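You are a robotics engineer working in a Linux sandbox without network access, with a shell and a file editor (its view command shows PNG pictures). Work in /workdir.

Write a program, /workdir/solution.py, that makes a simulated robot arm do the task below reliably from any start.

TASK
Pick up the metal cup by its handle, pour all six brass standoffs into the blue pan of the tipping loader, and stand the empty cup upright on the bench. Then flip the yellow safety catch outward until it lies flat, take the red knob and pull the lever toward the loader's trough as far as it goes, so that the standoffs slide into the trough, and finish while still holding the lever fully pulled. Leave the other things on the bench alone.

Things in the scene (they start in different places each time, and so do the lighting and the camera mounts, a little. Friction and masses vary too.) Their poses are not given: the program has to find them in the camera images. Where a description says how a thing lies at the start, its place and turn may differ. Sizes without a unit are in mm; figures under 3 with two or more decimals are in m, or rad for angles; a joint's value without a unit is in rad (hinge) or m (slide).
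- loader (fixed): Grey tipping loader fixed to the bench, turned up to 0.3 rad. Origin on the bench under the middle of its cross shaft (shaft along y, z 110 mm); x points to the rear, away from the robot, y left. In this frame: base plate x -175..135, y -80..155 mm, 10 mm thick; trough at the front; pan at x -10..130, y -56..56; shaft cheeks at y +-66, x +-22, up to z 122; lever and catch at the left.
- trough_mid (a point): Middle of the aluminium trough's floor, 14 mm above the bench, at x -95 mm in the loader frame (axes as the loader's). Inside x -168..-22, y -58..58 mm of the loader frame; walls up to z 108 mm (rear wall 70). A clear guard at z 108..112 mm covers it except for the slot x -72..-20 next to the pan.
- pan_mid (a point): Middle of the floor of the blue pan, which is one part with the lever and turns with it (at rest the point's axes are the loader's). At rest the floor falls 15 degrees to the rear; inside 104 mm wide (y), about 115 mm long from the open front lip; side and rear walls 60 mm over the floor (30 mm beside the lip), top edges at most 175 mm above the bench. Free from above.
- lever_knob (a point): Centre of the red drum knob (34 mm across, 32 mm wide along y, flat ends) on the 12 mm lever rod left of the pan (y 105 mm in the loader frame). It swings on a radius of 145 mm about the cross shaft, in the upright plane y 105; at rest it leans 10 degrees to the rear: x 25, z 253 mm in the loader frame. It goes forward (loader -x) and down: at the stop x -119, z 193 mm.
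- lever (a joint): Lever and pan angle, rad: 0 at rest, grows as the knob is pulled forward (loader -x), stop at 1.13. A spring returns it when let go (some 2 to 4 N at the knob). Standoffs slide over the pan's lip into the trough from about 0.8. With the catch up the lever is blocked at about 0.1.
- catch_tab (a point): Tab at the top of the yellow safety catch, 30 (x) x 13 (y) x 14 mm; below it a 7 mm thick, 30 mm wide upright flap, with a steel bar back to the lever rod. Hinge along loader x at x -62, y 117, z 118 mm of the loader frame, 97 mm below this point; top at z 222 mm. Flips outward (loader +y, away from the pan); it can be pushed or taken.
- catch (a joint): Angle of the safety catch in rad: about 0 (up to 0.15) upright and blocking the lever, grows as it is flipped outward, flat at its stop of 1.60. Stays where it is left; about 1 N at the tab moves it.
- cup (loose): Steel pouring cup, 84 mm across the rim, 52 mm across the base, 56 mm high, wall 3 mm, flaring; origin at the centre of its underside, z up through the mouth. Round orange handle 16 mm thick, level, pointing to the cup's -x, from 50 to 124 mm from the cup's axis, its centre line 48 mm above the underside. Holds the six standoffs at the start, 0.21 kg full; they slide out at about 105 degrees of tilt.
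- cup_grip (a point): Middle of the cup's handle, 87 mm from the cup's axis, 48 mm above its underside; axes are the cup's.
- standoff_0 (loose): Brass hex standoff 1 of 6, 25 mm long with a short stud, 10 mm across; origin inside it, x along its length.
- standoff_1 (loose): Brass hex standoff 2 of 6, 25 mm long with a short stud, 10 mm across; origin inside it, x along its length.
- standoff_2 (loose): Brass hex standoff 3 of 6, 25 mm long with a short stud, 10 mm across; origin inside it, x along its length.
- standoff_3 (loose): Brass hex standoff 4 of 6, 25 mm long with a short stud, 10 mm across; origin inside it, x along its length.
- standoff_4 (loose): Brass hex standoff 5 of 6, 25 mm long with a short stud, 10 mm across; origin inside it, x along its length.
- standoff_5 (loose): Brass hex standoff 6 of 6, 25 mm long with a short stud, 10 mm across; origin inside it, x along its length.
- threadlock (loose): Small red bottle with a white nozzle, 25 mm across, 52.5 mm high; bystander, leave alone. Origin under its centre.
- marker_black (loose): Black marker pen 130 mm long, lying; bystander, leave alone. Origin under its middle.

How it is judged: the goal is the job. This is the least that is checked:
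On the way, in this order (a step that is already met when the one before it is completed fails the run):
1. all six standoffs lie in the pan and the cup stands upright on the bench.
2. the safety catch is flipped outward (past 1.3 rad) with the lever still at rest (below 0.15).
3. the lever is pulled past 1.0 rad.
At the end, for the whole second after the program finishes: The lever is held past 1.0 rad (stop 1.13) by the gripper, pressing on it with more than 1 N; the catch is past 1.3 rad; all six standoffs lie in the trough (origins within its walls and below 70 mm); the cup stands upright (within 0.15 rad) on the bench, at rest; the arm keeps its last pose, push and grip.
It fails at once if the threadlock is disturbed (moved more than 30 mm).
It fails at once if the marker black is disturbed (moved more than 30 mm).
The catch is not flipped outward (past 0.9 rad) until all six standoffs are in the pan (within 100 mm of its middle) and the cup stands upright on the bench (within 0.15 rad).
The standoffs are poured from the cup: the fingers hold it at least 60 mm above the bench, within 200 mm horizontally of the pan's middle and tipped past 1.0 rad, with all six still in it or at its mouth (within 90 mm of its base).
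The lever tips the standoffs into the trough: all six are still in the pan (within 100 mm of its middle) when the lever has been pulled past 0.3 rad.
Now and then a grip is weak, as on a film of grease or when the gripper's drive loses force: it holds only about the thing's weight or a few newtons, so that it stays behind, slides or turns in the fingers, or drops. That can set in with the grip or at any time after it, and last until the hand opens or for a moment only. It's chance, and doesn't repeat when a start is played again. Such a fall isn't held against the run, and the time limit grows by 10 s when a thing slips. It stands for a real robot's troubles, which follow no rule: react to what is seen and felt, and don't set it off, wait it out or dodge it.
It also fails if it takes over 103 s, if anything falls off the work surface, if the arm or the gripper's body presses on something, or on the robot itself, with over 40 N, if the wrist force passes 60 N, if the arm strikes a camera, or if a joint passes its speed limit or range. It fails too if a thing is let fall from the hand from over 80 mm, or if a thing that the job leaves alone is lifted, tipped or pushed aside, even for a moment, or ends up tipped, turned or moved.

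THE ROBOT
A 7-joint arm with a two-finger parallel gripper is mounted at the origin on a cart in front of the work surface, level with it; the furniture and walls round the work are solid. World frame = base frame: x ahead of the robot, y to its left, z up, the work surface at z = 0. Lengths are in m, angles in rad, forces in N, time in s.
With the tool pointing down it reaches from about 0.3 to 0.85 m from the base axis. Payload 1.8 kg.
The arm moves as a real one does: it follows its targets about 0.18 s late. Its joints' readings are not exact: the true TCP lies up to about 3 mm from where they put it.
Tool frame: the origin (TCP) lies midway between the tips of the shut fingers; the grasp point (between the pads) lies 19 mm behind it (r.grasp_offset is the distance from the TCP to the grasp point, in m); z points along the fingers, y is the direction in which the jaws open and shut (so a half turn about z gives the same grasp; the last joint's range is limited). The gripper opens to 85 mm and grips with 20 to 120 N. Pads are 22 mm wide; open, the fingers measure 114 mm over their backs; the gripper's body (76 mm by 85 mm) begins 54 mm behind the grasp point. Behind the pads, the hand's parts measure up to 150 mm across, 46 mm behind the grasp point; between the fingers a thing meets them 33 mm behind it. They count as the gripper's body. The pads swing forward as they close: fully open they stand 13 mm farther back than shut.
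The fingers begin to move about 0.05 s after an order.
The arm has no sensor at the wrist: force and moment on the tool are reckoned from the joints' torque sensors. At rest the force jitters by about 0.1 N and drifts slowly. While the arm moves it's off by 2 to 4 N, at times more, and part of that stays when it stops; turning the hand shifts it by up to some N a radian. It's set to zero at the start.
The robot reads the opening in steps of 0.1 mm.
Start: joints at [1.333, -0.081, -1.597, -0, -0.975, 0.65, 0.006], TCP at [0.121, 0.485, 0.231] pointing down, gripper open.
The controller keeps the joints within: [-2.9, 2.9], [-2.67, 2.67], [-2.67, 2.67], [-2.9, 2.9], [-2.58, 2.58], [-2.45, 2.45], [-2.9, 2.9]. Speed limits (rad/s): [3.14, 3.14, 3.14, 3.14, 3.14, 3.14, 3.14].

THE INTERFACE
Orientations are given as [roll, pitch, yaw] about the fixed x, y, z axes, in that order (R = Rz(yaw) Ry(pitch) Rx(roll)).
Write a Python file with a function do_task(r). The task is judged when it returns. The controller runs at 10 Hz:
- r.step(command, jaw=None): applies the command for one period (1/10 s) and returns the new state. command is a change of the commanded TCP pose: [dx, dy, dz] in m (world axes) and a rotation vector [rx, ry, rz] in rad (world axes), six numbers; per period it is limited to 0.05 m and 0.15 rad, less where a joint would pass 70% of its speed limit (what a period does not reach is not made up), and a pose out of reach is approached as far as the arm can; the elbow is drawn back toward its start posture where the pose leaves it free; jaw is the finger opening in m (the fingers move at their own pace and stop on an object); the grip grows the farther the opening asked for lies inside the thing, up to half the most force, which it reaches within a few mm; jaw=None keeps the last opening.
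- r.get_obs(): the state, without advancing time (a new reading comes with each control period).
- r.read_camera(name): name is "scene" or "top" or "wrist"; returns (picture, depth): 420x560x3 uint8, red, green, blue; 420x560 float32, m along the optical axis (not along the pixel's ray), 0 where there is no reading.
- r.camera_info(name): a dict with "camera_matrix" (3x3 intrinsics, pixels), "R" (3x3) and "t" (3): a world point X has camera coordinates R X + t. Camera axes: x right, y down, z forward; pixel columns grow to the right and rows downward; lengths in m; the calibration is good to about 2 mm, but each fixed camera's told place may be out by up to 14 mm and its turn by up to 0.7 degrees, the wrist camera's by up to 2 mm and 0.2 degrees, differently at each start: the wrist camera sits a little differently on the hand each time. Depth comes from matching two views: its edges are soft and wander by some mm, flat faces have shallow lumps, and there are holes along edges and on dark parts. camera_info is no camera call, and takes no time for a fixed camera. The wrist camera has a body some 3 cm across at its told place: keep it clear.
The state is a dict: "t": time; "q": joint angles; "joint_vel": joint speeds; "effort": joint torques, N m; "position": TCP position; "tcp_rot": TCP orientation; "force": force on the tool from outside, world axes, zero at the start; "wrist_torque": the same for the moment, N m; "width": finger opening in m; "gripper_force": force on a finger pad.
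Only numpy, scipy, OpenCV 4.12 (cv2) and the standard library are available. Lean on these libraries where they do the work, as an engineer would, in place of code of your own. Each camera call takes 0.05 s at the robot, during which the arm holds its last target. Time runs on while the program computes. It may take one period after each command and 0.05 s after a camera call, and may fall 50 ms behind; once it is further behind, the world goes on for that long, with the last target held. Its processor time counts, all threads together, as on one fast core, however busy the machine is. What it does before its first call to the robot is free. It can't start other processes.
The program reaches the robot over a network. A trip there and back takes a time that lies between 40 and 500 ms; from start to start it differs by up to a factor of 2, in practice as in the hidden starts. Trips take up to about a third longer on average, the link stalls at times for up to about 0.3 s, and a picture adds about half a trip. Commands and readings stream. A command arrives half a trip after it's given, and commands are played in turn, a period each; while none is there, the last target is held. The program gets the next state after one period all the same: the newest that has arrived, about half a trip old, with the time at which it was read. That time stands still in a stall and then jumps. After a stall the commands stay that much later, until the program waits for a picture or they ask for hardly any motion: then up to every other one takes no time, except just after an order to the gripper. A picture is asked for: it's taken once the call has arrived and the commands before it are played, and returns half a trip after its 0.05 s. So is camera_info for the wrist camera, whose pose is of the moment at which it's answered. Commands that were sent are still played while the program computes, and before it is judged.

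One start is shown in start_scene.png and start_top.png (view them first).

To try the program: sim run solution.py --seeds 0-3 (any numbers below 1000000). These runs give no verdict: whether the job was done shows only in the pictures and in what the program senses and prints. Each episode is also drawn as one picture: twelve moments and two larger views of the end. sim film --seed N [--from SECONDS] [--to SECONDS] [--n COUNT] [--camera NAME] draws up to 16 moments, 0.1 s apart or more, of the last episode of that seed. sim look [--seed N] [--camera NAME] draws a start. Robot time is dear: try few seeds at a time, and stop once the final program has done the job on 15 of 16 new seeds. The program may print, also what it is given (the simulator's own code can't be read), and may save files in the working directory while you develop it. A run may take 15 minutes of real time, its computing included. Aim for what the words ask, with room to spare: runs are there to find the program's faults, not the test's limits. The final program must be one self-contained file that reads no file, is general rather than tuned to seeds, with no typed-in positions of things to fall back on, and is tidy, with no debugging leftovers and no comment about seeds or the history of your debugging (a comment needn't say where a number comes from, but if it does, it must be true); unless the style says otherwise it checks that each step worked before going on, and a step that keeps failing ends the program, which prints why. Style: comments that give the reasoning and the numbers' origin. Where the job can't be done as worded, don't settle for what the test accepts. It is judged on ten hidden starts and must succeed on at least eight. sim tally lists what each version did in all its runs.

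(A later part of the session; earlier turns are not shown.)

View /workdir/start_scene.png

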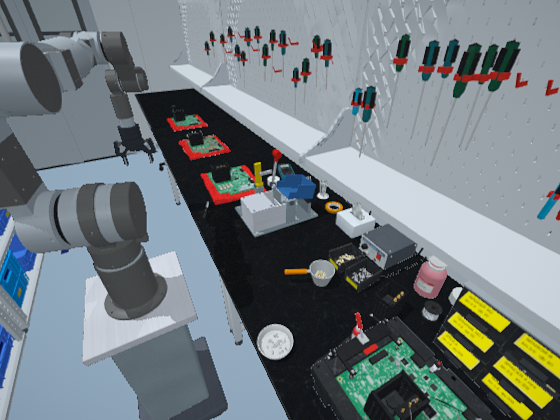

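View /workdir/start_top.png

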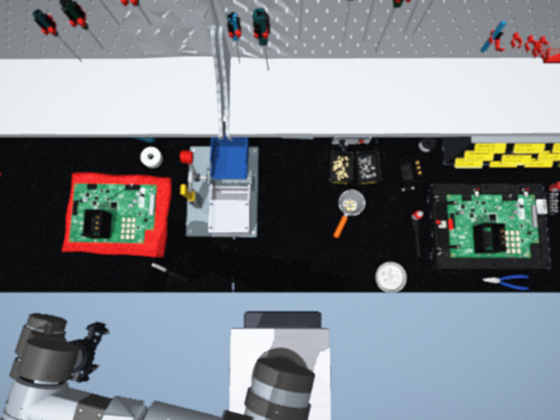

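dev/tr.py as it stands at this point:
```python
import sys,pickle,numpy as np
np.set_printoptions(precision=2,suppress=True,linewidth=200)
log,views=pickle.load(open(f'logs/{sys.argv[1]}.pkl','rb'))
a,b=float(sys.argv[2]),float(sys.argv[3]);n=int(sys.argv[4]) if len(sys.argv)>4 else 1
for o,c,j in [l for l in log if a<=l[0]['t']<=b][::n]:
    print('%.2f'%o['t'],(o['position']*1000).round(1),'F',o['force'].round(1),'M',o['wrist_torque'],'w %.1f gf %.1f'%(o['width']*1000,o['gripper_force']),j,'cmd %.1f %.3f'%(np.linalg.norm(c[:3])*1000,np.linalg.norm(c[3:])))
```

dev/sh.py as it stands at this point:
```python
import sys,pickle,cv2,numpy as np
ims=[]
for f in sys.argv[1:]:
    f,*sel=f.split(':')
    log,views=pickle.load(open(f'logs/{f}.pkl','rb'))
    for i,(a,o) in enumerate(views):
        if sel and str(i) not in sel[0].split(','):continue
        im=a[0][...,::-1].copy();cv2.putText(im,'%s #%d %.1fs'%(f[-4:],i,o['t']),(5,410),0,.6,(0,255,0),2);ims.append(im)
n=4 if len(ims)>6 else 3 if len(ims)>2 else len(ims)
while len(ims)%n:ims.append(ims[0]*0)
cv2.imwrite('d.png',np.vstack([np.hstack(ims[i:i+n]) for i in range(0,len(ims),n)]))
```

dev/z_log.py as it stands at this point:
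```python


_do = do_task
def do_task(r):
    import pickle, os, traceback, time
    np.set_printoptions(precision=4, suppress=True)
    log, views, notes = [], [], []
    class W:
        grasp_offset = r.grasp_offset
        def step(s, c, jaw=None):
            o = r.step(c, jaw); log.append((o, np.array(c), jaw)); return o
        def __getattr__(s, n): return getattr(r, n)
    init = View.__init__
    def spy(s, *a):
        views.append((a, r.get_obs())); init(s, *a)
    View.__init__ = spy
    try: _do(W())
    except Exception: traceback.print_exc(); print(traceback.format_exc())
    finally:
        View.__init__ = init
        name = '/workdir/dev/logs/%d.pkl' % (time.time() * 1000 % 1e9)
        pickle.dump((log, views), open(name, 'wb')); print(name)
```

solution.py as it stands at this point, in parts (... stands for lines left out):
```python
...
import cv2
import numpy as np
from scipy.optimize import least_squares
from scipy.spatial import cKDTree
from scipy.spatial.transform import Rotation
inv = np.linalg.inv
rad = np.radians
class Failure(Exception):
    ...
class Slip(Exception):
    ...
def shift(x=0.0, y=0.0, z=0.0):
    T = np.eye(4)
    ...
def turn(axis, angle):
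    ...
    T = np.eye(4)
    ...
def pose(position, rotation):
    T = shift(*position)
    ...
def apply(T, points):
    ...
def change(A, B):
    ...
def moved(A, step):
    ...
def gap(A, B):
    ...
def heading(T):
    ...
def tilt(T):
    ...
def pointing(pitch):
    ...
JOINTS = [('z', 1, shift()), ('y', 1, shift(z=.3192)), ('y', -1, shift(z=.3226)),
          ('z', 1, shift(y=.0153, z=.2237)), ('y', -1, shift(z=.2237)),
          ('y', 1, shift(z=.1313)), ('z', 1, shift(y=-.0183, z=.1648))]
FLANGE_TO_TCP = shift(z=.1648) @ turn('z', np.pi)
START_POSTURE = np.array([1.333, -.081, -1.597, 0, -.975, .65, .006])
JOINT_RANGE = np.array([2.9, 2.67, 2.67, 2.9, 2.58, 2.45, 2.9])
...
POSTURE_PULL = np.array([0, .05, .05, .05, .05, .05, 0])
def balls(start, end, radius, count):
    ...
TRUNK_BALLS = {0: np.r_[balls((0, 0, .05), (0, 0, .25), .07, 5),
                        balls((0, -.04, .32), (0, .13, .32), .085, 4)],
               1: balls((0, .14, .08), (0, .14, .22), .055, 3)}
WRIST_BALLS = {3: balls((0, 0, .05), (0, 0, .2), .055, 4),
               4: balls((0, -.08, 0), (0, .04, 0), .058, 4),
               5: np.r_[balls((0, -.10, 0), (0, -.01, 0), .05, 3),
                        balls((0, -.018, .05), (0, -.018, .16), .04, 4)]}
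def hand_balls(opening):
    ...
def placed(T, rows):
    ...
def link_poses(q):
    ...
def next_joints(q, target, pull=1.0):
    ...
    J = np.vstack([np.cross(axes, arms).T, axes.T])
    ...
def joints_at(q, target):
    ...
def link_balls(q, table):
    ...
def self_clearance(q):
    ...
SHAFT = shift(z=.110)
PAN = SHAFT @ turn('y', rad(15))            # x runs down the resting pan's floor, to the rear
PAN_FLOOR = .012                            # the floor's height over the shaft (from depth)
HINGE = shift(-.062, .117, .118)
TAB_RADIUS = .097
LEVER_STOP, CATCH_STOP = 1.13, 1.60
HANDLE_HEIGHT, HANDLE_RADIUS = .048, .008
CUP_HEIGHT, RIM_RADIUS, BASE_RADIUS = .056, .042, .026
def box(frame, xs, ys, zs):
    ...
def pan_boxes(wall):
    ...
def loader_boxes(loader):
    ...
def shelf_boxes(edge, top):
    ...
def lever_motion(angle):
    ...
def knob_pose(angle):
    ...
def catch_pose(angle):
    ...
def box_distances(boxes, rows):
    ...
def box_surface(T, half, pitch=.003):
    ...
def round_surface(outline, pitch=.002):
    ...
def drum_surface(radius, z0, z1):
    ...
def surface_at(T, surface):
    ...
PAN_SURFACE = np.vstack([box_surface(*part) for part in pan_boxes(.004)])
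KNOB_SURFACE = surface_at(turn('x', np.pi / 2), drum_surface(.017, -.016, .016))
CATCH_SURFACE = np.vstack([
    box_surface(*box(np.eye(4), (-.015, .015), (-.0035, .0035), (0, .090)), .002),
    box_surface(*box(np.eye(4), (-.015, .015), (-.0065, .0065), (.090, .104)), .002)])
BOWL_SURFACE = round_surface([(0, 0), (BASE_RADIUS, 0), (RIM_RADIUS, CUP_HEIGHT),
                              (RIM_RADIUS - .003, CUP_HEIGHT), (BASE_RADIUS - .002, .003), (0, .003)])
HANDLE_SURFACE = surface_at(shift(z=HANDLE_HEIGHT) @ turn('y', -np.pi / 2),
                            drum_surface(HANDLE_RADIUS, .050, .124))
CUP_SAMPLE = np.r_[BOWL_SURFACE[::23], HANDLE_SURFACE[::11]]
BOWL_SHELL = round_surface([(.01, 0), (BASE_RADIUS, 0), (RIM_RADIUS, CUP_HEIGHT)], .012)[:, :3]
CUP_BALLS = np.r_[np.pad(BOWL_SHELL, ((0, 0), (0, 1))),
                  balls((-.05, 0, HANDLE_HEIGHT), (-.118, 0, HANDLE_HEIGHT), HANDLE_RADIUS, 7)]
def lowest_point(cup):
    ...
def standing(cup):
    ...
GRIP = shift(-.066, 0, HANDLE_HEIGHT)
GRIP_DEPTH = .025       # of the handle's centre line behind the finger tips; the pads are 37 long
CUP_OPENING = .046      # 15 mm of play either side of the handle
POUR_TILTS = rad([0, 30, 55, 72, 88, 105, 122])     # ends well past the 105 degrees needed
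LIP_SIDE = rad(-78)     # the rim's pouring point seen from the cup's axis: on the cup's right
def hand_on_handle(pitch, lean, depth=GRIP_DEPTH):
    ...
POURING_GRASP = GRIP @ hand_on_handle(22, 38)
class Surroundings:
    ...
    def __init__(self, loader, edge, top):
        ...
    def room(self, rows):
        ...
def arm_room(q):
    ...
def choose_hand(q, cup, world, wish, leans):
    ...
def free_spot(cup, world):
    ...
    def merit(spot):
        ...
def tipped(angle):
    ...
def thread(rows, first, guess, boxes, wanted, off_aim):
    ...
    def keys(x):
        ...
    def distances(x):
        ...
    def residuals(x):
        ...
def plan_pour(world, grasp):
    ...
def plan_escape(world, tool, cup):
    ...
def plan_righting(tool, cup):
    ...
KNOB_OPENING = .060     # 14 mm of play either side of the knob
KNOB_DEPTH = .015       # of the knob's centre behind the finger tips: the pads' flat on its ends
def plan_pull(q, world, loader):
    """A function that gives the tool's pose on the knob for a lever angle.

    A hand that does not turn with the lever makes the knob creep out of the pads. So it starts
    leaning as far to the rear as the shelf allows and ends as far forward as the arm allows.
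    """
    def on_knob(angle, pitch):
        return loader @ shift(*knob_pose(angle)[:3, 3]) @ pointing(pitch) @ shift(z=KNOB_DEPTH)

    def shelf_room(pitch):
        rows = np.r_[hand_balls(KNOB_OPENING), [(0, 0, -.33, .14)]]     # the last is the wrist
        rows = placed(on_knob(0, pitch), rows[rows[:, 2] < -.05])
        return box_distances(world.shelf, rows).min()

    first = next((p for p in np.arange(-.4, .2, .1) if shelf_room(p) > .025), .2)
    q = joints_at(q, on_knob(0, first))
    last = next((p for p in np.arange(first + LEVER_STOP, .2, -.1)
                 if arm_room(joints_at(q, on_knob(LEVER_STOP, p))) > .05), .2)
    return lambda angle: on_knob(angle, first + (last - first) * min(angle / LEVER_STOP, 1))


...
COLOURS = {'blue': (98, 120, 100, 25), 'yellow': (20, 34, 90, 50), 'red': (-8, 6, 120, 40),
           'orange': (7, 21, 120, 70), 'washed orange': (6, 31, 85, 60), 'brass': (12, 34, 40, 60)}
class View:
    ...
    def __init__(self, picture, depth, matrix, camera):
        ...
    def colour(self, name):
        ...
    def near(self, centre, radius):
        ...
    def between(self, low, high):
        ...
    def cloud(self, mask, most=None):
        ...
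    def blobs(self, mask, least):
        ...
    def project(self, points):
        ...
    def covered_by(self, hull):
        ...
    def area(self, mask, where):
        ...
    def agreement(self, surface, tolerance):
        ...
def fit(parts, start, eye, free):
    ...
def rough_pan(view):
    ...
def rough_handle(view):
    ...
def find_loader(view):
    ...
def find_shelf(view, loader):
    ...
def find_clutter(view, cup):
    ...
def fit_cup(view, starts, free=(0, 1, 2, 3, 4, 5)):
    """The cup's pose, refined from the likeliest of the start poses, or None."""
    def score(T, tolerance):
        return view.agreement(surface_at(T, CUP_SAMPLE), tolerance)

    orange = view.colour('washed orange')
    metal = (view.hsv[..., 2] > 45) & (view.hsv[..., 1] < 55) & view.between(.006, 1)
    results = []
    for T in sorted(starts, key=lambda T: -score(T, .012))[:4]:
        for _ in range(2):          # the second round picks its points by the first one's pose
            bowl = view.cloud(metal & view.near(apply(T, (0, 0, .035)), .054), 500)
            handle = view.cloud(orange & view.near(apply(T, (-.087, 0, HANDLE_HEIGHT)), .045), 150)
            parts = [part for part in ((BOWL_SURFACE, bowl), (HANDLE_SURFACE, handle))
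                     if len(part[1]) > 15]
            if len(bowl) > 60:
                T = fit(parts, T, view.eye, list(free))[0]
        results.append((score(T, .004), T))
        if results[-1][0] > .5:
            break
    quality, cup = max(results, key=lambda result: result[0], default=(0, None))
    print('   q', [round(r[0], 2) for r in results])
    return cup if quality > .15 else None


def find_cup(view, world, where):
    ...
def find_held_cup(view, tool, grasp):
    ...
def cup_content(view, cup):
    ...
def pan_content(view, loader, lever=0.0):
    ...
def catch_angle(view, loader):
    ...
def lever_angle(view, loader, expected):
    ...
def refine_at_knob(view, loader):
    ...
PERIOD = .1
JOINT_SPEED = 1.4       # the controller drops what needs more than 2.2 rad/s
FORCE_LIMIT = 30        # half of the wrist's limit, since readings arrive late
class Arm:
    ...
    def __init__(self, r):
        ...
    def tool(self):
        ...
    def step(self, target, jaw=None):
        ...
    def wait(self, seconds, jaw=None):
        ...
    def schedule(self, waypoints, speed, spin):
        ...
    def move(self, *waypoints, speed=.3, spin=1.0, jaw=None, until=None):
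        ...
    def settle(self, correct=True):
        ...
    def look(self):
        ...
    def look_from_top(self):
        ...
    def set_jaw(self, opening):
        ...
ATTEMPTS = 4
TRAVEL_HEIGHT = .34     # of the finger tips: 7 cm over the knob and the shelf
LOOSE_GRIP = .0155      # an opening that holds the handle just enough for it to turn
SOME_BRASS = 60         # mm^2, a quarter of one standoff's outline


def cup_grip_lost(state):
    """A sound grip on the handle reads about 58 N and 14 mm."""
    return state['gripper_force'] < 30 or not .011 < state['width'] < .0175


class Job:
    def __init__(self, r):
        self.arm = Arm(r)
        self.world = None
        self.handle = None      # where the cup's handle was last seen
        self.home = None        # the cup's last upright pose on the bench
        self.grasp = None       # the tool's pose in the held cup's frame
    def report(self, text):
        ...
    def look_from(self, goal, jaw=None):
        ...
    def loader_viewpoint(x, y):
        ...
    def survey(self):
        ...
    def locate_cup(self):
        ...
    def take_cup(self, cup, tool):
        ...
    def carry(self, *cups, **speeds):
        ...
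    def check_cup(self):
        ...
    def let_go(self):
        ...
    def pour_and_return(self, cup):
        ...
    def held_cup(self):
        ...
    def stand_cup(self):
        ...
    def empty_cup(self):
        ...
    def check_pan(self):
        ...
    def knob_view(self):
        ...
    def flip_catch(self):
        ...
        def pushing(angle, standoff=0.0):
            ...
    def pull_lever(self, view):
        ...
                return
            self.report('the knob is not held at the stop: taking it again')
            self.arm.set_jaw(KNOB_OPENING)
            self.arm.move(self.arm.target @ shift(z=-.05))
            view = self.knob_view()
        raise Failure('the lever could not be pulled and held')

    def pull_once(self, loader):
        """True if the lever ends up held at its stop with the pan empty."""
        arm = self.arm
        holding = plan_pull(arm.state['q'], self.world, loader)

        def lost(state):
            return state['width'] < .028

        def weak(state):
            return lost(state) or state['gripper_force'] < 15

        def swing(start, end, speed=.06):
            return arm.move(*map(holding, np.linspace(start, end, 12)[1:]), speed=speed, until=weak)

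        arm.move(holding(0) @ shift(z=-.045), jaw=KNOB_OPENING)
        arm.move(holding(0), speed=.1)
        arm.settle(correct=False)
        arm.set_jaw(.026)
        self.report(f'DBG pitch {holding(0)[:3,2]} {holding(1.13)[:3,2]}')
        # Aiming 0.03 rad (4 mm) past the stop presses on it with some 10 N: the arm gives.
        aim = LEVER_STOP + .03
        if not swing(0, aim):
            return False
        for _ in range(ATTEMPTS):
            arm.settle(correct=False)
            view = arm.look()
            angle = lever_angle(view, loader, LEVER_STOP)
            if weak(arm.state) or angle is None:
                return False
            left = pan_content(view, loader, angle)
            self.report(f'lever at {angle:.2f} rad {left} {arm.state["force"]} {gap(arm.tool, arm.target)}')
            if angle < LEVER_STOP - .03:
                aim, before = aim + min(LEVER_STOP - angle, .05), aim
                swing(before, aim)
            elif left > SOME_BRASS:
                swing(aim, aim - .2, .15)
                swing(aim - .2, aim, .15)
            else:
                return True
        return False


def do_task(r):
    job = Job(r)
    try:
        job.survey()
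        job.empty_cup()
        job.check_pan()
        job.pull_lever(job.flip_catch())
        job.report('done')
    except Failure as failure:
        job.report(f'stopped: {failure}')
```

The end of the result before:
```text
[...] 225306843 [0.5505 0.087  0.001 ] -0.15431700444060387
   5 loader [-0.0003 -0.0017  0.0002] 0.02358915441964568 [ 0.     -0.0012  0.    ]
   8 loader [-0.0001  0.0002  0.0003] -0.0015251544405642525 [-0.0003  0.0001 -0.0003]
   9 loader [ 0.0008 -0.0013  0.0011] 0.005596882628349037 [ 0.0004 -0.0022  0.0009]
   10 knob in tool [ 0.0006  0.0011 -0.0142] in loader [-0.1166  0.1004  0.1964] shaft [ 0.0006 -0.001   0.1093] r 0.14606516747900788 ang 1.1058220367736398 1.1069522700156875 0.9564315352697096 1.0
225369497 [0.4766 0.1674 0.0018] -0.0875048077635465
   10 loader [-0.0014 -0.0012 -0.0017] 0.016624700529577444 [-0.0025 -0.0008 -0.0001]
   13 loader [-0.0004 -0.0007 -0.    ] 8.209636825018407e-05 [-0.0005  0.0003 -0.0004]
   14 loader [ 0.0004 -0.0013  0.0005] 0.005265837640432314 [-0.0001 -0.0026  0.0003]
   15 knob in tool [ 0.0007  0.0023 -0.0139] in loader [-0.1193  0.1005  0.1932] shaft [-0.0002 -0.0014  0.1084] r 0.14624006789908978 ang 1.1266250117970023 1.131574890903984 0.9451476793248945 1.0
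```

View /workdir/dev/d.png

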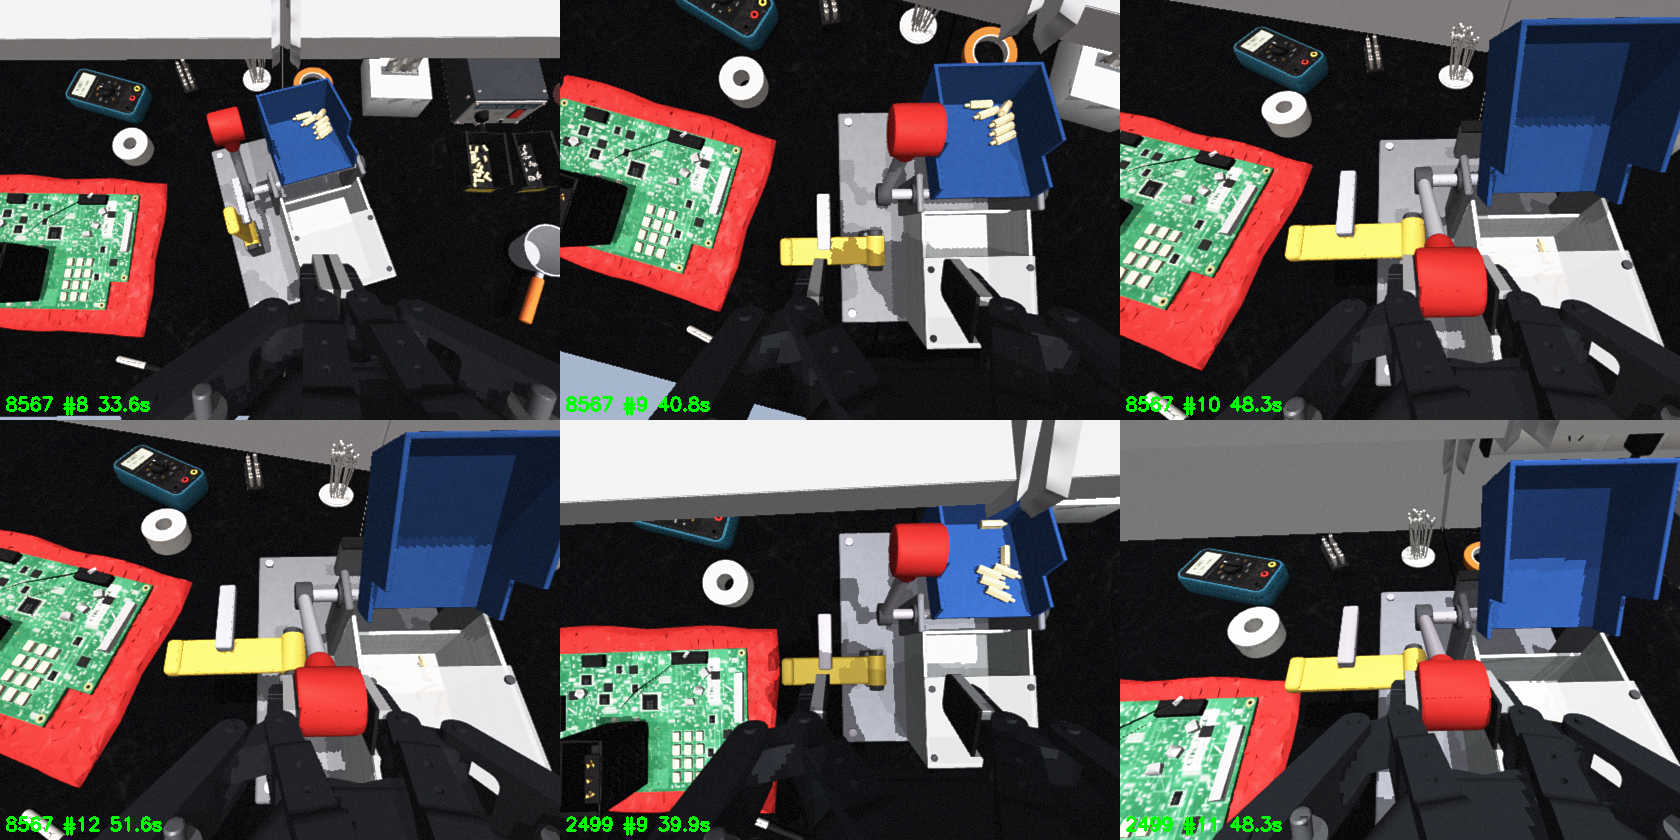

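```bash
cd /workdir/dev; python3 - <<'E'
s=open('c_task.py').read()
i=s.index('    def pull_once');j=s.index('def do_task')
s=s[:i]+'''    def pull_once(self, loader):
        """True if the lever ends up held at its stop with the pan empty."""
        arm = self.arm
        holding = plan_pull(arm.state['q'], self.world, loader)
        arm.move(holding(0) @ shift(z=-.045), jaw=KNOB_OPENING)
        arm.move(holding(0), speed=.1)
        arm.settle(correct=False)
        unloaded = arm.state['force']
        arm.set_jaw(0)
        self.report(f'DBG pitch {holding(0)[:3,2]} {holding(1.13)[:3,2]}')
        aim, relief = 0.0, np.zeros(3)

        def load():
            """The force on the hand: its part against the pull, and the rest as a vector."""
            back = (loader @ knob_pose(min(aim, LEVER_STOP)))[:3, 0]
            force = arm.state['force'] - unloaded
            return force @ back, force - (force @ back) * back

        def swing(goal, rate):
            """Turn the lever at a mean rate in rad/s; False if the grip fails."""
            nonlocal aim, relief
            start, periods = aim, int(abs(goal - aim) / rate / PERIOD) + 3
            for share in (1 - np.cos(np.linspace(0, np.pi, periods + 1)[1:])) / 2:
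                aim = start + share * (goal - start)
                # The arm is stiff along the rod (some 10 N/mm), so it yields to forces across
                # the knob's path, slowly enough to be stable with readings 0.7 s late.
                relief = relief + 1.2e-5 * load()[1]
                arm.step(shift(*relief) @ holding(aim))
                if knob_grip_lost(arm.state):
                    return False
            return True

        # Along the knob's path the arm gives about 1 mm/N, so the aim lies past the stop.
        if not swing(LEVER_STOP + .07, .33):
            return False
        for _ in range(2 * ATTEMPTS):
            arm.wait(.5)
            view = arm.look()
            angle = lever_angle(view, loader, LEVER_STOP)
            if knob_grip_lost(arm.state) or angle is None or aim > LEVER_STOP + .2:
                return False
            self.report(f'lever at {angle:.2f} rad, pulled with {load()[0]:.0f} N DBG {load()[1]} {relief}')
            if angle < LEVER_STOP - .025 or load()[0] < 6:      # the spring alone is 2 to 4 N
                swing(aim + .035, .2)
            elif pan_content(view, loader, angle) > SOME_BRASS:
                self.report('standoffs still in the pan: jogging the lever')
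                swing(aim - .25, .8)
                swing(aim + .25, .8)
            else:
                return True
        return False


'''+s[j:]
s=s.replace('''class Job:''','''def knob_grip_lost(state):
    """A sound grip on the knob reads about 60 N and 31 mm."""
    return state['gripper_force'] < 30 or state['width'] < .028


class Job:''')
open('c_task.py','w').write(s)
s=open('a_geom.py').read()
s=s.replace("shelf_room(p) > .025","shelf_room(p) > .018")
open('a_geom.py','w').write(s)
s=open('b_see.py').read()
s=s.replace("    print('   q', [round(r[0], 2) for r in results])\n","    if quality < .4: print('   DBG q', [round(r[0], 2) for r in results])\n")
open('b_see.py','w').write(s)
s=open('z_log.py').read()
s=s.replace('''            o = r.step(c, jaw); log''','''            if FAULT:
                o = r.get_obs(); R = Rotation.from_euler('xyz', o['tcp_rot']).as_matrix()
                if jaw is not None: F['jaw'] = jaw
                held = F['jaw'] == 0 and .012 < o['width'] < .018
                if held and R[1, 2] > .9: F['tipped'] = True
                if F['t0'] is None and held and eval(FAULT[0], dict(o=o, R=R, F=F, z=o['position'][2])):
                    F['t0'] = o['t']; print('FAULT', o['t'])
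                if F['t0'] is not None and not F['over']:
                    if F['jaw'] > .03 or o['t'] > F['t0'] + FAULT[2]: F['over'] = True; jaw = F['jaw']
                    else: jaw = FAULT[1]
            o = r.step(c, jaw); log''')
s=s.replace("    class W:","    F = dict(t0=None, over=False, jaw=.085, tipped=False)\n    class W:")
open('z_log.py','w').write(s)
E
cat > mk.sh <<'E'
cd /workdir/dev; cat a_geom.py b_see.py c_task.py > ../solution.py; cat ../solution.py z_log.py > t.py; echo "FAULT = ${1:-None}" >> t.py
E
sh mk.sh "('z>.12', .0159, 99)"; cd ..; sim run dev/t.py --seeds 9-10 --film
```

```text
seed 9: ran (80.38 s, 3.55 s of it while the program computed)
  peaks (forces smoothed over 0.04 s; joint_speed as a share of its limit): {'wrist_N': 25.56, 'joint_speed': 0.44}
  printed:
      3.3 s  loader at [0.632 0.091], turned 0.16
      5.6 s  DBG cup [ 0.4918 -0.2251  0.0002] yaw 0.20 tilt 0.00 content 690
      5.6 s  DBG grasp [[ 0.2079 -0.6022 -0.7708]
     [-0.0608 -0.0151  0.0287]]
     10.6 s  DBG in hand 0.0014 0.013
    FAULT 11.4167
     11.6 s  the grip went weak: standing the cup down
       DBG q [np.float64(-0.76)]
       DBG q [np.float64(-0.2), np.float64(-0.19), np.float64(-0.21), np.float64(-0.2)]
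     12.6 s  the cup has left the fingers
       DBG q [np.float64(-0.26), np.float64(-0.56), np.float64(-0.26), np.float64(-0.55)]
       DBG q [np.float64(0.04), np.float64(0.04), np.float64(0.06), np.float64(-0.03)]
       DBG q [np.float64(0.2), np.float64(0.2), np.float64(0.21), np.float64(0.21)]
     22.1 s  DBG cup [ 0.4272 -0.1041  0.0229] yaw -1.58 tilt 1.28 content 0
     22.1 s  the cup has fallen over: standing it up
       DBG q [np.float64(0.35)]
       DBG q [np.float64(0.35), np.float64(0.35), np.float64(0.35), np.float64(0.35)]
     27.9 s  DBG held tilt 1.29 low [ 0.4052 -0.1027  0.0393] pads [-0.0663  0.0108  0.0523] gf 58.6 content 382
       DBG q [np.float64(0.36)]
       DBG q [np.float64(0.36), np.float64(0.36), np.float64(0.36), np.float64(0.36)]
     32.3 s  DBG held tilt 0.37 low [ 0.4866 -0.2335  0.1487] pads [-0.0663  0.0105  0.0525] gf 58.6 content 175
     38.9 s  DBG cup [ 0.4875 -0.2032  0.0005] yaw 0.21 tilt 0.00 content 455
     38.9 s  DBG grasp [[ 0.2079 -0.4592 -0.8637]
     [-0.0608 -0.0115  0.0264]]
       DBG q [np.float64(0.39)]
       DBG q [np.float64(0.39), np.float64(0.4), np.float64(0.4), np.float64(0.38)]
     44.1 s  DBG in hand 0.0023 0.023
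     46.9 s  DBG in hand 0.0002 0.004
     51.7 s  DBG in hand 0.0010 0.021
     51.7 s  poured
     57.0 s  DBG in hand 0.0009 0.018
     61.9 s  DBG cup [ 0.4882 -0.2039  0.0003] yaw 0.22 tilt 0.00 content 0
     61.9 s  the empty cup stands on the bench
     64.2 s  pan content 912
     71.3 s  the catch lies flat (1.59 rad)
     74.3 s  DBG pitch [-0.2919 -0.046  -0.9553] [ 0.6587  0.1038 -0.7452]
     79.0 s  lever at 1.12 rad, pulled with 9 N DBG [-14.6755  -7.8141  11.1072] [ 0.0013  0.0014 -0.0021]
     79.0 s  done
    /workdir/dev/logs/225615676.pkl
seed 10: ran (87.29 s, 2.85 s of it while the program computed)
  peaks (forces smoothed over 0.04 s; joint_speed as a share of its limit): {'wrist_N': 21.9, 'joint_speed': 0.41}
  printed:
      3.4 s  loader at [0.56  0.146], turned -0.22
      6.3 s  DBG cup [ 0.5254 -0.3087 -0.0014] yaw 0.09 tilt 0.00 content 750
      6.3 s  DBG grasp [[ 0.3746 -0.5708 -0.7306]
     [-0.0566 -0.0143  0.0297]]
     10.1 s  the grip went weak: standing the cup down
     11.1 s  DBG held tilt 0.00 low [ 0.5409 -0.2875 -0.0002] pads [-0.0672 -0.0005  0.0482] gf 7.3 content 825
     16.1 s  DBG cup [ 0.5259 -0.3083 -0.0008] yaw 0.08 tilt 0.00 content 698
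     16.1 s  DBG grasp [[ 0.3746 -0.5708 -0.7306]
     [-0.0566 -0.0143  0.0297]]
     20.9 s  DBG in hand 0.0019 0.015
    FAULT 21.7583
     22.0 s  the grip went weak: standing the cup down
       DBG q [np.float64(-0.67)]
       DBG q [np.float64(-0.13), np.float64(-0.14), np.float64(-0.15), np.float64(-0.14)]
     22.7 s  the cup has left the fingers
       DBG q [np.float64(0.21), np.float64(0.21), np.float64(-0.1), np.float64(-0.45)]
     25.3 s  DBG cup [ 0.433  -0.2171  0.0229] yaw -0.62 tilt 1.30 content 0
     25.3 s  the cup has fallen over: standing it up
     31.0 s  DBG held tilt 1.28 low [ 0.4313 -0.2255  0.0387] pads [-0.0632  0.0001  0.049 ] gf 58.4 content 1063
       DBG q [np.float64(0.37)]
       DBG q [np.float64(0.37), np.float64(0.38), np.float64(0.38), np.float64(0.37)]
     34.5 s  DBG held tilt 0.14 low [ 0.4895 -0.2972  0.1622] pads [-0.0632  0.0002  0.049 ] gf 58.5 content 1318
     40.3 s  DBG cup [ 0.4939 -0.2635 -0.0011] yaw 0.14 tilt 0.00 content 1239
     40.3 s  DBG grasp [[ 0.3746 -0.4353 -0.8187]
     [-0.0566 -0.0109  0.0275]]
     45.1 s  DBG in hand 0.0011 0.013
     47.9 s  DBG in hand 0.0002 0.003
     53.0 s  DBG in hand 0.0019 0.024
     53.0 s  poured
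     58.6 s  DBG in hand 0.0005 0.005
     62.9 s  DBG cup [ 0.4934 -0.2626 -0.0012] yaw 0.14 tilt 0.00 content 0
     62.9 s  the empty cup stands on the bench
     65.6 s  pan content 1183
     78.3 s  the catch lies flat (1.59 rad)
     81.2 s  DBG pitch [-0.3802  0.0841 -0.9211] [ 0.6511 -0.144  -0.7452]
     85.9 s  lever at 1.14 rad, pulled with 13 N DBG [ 0.4763 -3.7988 -0.9087] [ 0.0015  0.0005 -0.0018]
     85.9 s  done
    /workdir/dev/logs/225643790.pkl
seed 9 drawn, picture: /workdir/pics/film_12_9.png
seed 10 drawn, picture: /workdir/pics/film_12_10.png
2 run
```

```bash
cd /workdir/dev; python3 tr.py 225615676 11 12.7; python3 tr.py 225643790 9.3 11.2;python3 tr.py 225615676 74 79 2; python3 sh.py 225615676:3,4,5,7,8,9,10,16 225643790:6,7,8,15,16,17,18,19; cd ..; sim film --seed 9 --from 11.4 --to 12.5 --n 12 --camera wrist
```

View /workdir/dev/d.png

```text
11.02 [ 434.2 -252.3   58.8] F [-1.6 -2.3 -5.2] M [0.43 0.33 0.26] w 14.3 gf 58.3 None cmd 22.4 0.012
11.12 [ 434.4 -252.3   72.5] F [-3.  -1.2 -4.3] M [0.47 0.42 0.17] w 14.3 gf 58.3 None cmd 24.0 0.030
11.22 [ 435.8 -250.5   90.6] F [-2.4 -2.6 -3.9] M [0.39 0.42 0.13] w 14.3 gf 58.3 None cmd 24.0 0.030
11.32 [ 441.2 -243.1  107.9] F [-2.4 -2.  -3.1] M [0.44 0.41 0.16] w 14.3 gf 58.3 None cmd 24.0 0.030
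11.42 [ 449.  -230.3  126.2] F [-2.7 -3.  -2.2] M [0.47 0.5  0.29] w 14.3 gf 58.3 None cmd 24.0 0.030
11.53 [ 458.4 -213.8  144.1] F [-3.5 -2.2 -3.3] M [0.48 0.41 0.37] w 14.3 gf 58.3 0.0159 cmd 24.0 0.030
11.62 [ 466.3 -198.2  159.5] F [-2.7 -2.5 -3.6] M [0.47 0.27 0.38] w 15.8 gf 6.2 0.0159 cmd 22.9 0.033
11.72 [ 476.  -181.8  175.6] F [-1.8 -2.3 -3.9] M [0.49 0.14 0.45] w 15.9 gf 3.4 0.0159 cmd 0.0 0.000
11.82 [ 483.4 -167.1  188. ] F [-4.1 -2.7 -2.3] M [0.57 0.41 0.36] w 15.9 gf 1.8 0.0159 cmd 0.0 0.000
11.93 [ 490.5 -155.2  196.4] F [-2.4 -0.9 -3.3] M [0.66 0.2  0.31] w 15.9 gf 1.9 0.0159 cmd 0.0 0.000
12.02 [ 490.7 -152.   198. ] F [-2.3 -2.9 -1.7] M [0.28 0.12 0.39] w 15.9 gf 0.0 0.0159 cmd 0.0 0.000
12.12 [ 490.5 -151.1  198.3] F [-2.6 -2.5 -0.6] M [0.35 0.2  0.37] w 15.9 gf 0.0 0.0159 cmd 0.0 0.000
12.12 [ 490.5 -151.1  198.3] F [-2.6 -2.5 -0.6] M [0.35 0.2  0.37] w 15.9 gf 0.0 0.0159 cmd 0.0 0.000
12.32 [ 489.8 -150.7  197.5] F [-1.1 -1.9 -0.3] M [0.42 0.18 0.2 ] w 15.9 gf 0.0 0.0159 cmd 0.0 0.000
9.37 [ 469.5 -327.    28.1] F [ 0.7  1.  -2.4] M [ 0.46  0.11 -0.11] w 46.0 gf 0.0 None cmd 0.0 0.000
9.48 [ 470.2 -327.6   28.5] F [ 0.2  1.1 -2. ] M [ 0.43  0.11 -0.16] w 46.0 gf 0.0 0 cmd 0.0 0.000
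9.57 [ 470.7 -327.6   28.7] F [-0.3  1.1 -2.5] M [ 0.45 -0.02 -0.19] w 43.5 gf 0.0 0 cmd 0.0 0.000
9.68 [ 471.1 -327.5   28.7] F [-0.9  1.4 -1.9] M [ 0.36  0.01 -0.3 ] w 29.1 gf 0.0 0 cmd 0.0 0.000
9.79 [ 471.5 -327.9   29.2] F [-1.9  0.5  0.1] M [ 0.39  0.11 -0.24] w 14.5 gf 58.1 0 cmd 0.0 0.000
9.88 [ 471.4 -328.    29.2] F [-1.7  0.3  0.8] M [ 0.14 -0.14 -0.38] w 14.5 gf 58.1 0 cmd 0.0 0.000
9.98 [ 471.1 -328.2   29.1] F [-0.1 -0.1  0.6] M [ 0.09  0.07 -0.25] w 14.5 gf 58.2 0 cmd 0.0 0.000
10.08 [ 470.8 -328.3   28.9] F [-0.2  0.1  0. ] M [ 0.14 -0.13 -0.29] w 15.6 gf 9.8 None cmd 1.7 0.000
10.19 [ 470.  -328.7   28.5] F [ 1.1 -0.1 -0.6] M [ 0.29  0.07 -0.04] w 15.6 gf 7.5 None cmd 0.0 0.000
10.29 [ 469.5 -329.2   28.8] F [ 1.6  0.9 -0.1] M [ 0.17  0.25 -0.12] w 15.6 gf 7.3 None cmd 0.0 0.000
10.37 [ 469.1 -329.3   28.7] F [ 1.5  1.5 -0.2] M [ 0.11  0.21 -0.21] w 15.6 gf 7.3 None cmd 0.0 0.000
10.48 [ 468.6 -329.3   28.5] F [ 1.4  0.7 -0.7] M [ 0.19  0.12 -0.19] w 15.6 gf 7.4 None cmd 0.0 0.000
10.57 [ 468.6 -329.2   28.5] F [ 1.1  0.2 -0.9] M [ 0.16  0.08 -0.18] w 15.6 gf 7.5 None cmd 0.0 0.000
10.69 [ 468.6 -328.8   28.7] F [ 0.4 -0.3 -1.4] M [ 0.34  0.2  -0.14] w 15.6 gf 7.6 None cmd 0.0 0.000
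10.78 [ 468.9 -328.6   29.1] F [ 1.  -0.7  0.5] M [0.26 0.6  0.01] w 15.6 gf 7.5 None cmd 0.0 0.000
10.89 [ 469.2 -328.4   29.4] F [-0.3 -1.2  0.6] M [ 0.29  0.49 -0.06] w 15.6 gf 7.5 None cmd 0.0 0.000
74.03 [634.8 196.8 239.9] F [-1.4 -1.7 -1.6] M [ 0.01 -0.37  0.17] w 44.3 gf 0.0 0 cmd 0.0 0.000
74.23 [635.1 200.  240.6] F [-3.7  8.7  1.1] M [ 1.99  0.29 -0.09] w 31.1 gf 61.0 0 cmd 0.0 0.000
74.42 [635.  200.1 240.5] F [-0.7 -1.   0.7] M [ 0.47 -0.25  0.35] w 31.1 gf 61.3 None cmd 0.3 0.002
74.64 [635.  200.1 240.6] F [-1.4  3.9  1.9] M [ 1.21 -0.11  0.17] w 31.1 gf 61.4 None cmd 1.3 0.009
74.84 [634.2 200.  240.7] F [-0.2  4.4  1.6] M [ 0.87 -0.21  0.22] w 31.1 gf 61.3 None cmd 2.3 0.016
75.03 [632.  199.5 241.1] F [-1.3  6.4  0.6] M [0.86 0.07 0.11] w 31.1 gf 61.2 None cmd 3.2 0.022
75.23 [627.3 198.8 241.5] F [ 0.1  6.3 -1.4] M [0.83 0.01 0.1 ] w 31.1 gf 61.0 None cmd 4.0 0.028
75.42 [621.4 197.7 241.9] F [-0.2  4.8 -2.3] M [ 0.91 -0.16  0.31] w 31.1 gf 60.8 None cmd 4.8 0.033
75.64 [613.  196.3 242.1] F [ 0.7  4.2 -5.5] M [ 0.88 -0.41  0.43] w 31.1 gf 60.5 None cmd 5.4 0.037
75.84 [603.9 194.7 241.6] F [ 2.7  3.9 -8.3] M [ 0.89 -0.6   0.45] w 31.1 gf 60.3 None cmd 5.8 0.041
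76.04 [593.8 192.9 240.2] F [ 2.8  2.1 -9.8] M [ 1.01 -0.81  0.78] w 31.1 gf 60.1 None cmd 6.2 0.043
76.23 [583.5 191.2 238. ] F [  6.    3.6 -12.7] M [ 0.94 -1.    0.66] w 31.1 gf 60.2 None cmd 6.3 0.044
76.44 [572.  189.2 234.5] F [  7.4   1.8 -13.5] M [ 1.08 -1.08  0.93] w 31.1 gf 60.4 None cmd 6.3 0.044
76.63 [561.6 187.4 230.2] F [ 10.    1.3 -15.1] M [ 1.04 -1.24  1.05] w 31.1 gf 60.5 None cmd 6.2 0.043
76.84 [550.7 185.4 224.5] F [ 10.9   1.3 -12.5] M [ 0.63 -1.25  0.97] w 31.1 gf 61.9 None cmd 5.9 0.041
77.03 [541.5 183.8 218.6] F [ 13.5   1.7 -13.4] M [ 0.74 -1.45  1.01] w 31.1 gf 61.6 None cmd 5.4 0.037
77.22 [531.5 182.  211. ] F [11.8  3.5 -8.9] M [ 0.44 -0.78  0.77] w 31.0 gf 65.0 None cmd 4.8 0.033
77.43 [523.  180.5 203.3] F [ 6.4  1.8 -4.9] M [ 0.37 -0.35  1.05] w 31.0 gf 67.6 None cmd 4.0 0.028
77.64 [517.1 179.5 196.8] F [ 4.5  0.8 -0.5] M [ 0.23 -0.19  0.92] w 31.0 gf 68.2 None cmd 3.2 0.021
77.84 [512.8 178.8 191.3] F [-2.  -1.1  4.1] M [ 0.09 -0.14  0.94] w 31.0 gf 69.0 None cmd 2.5 0.000
78.04 [510.6 178.6 188.2] F [-10.9  -5.2  16.5] M [-0.18 -0.47  0.48] w 31.0 gf 70.7 None cmd 1.4 0.000
78.22 [509.8 178.5 187. ] F [-14.6  -7.1  19.1] M [-0.54 -1.    0.18] w 31.0 gf 71.7 None cmd 0.4 0.000
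78.42 [508.2 178.3 184.6] F [-16.7  -8.7  21.8] M [-0.47 -0.77  0.21] w 31.0 gf 72.5 None cmd 0.0 0.000
78.64 [508.2 178.3 184.7] F [-12.4  -8.3  18.2] M [-0.64 -0.85  0.05] w 31.0 gf 71.8 None cmd 0.0 0.000
picture: /workdir/pics/part_1_9.png
```

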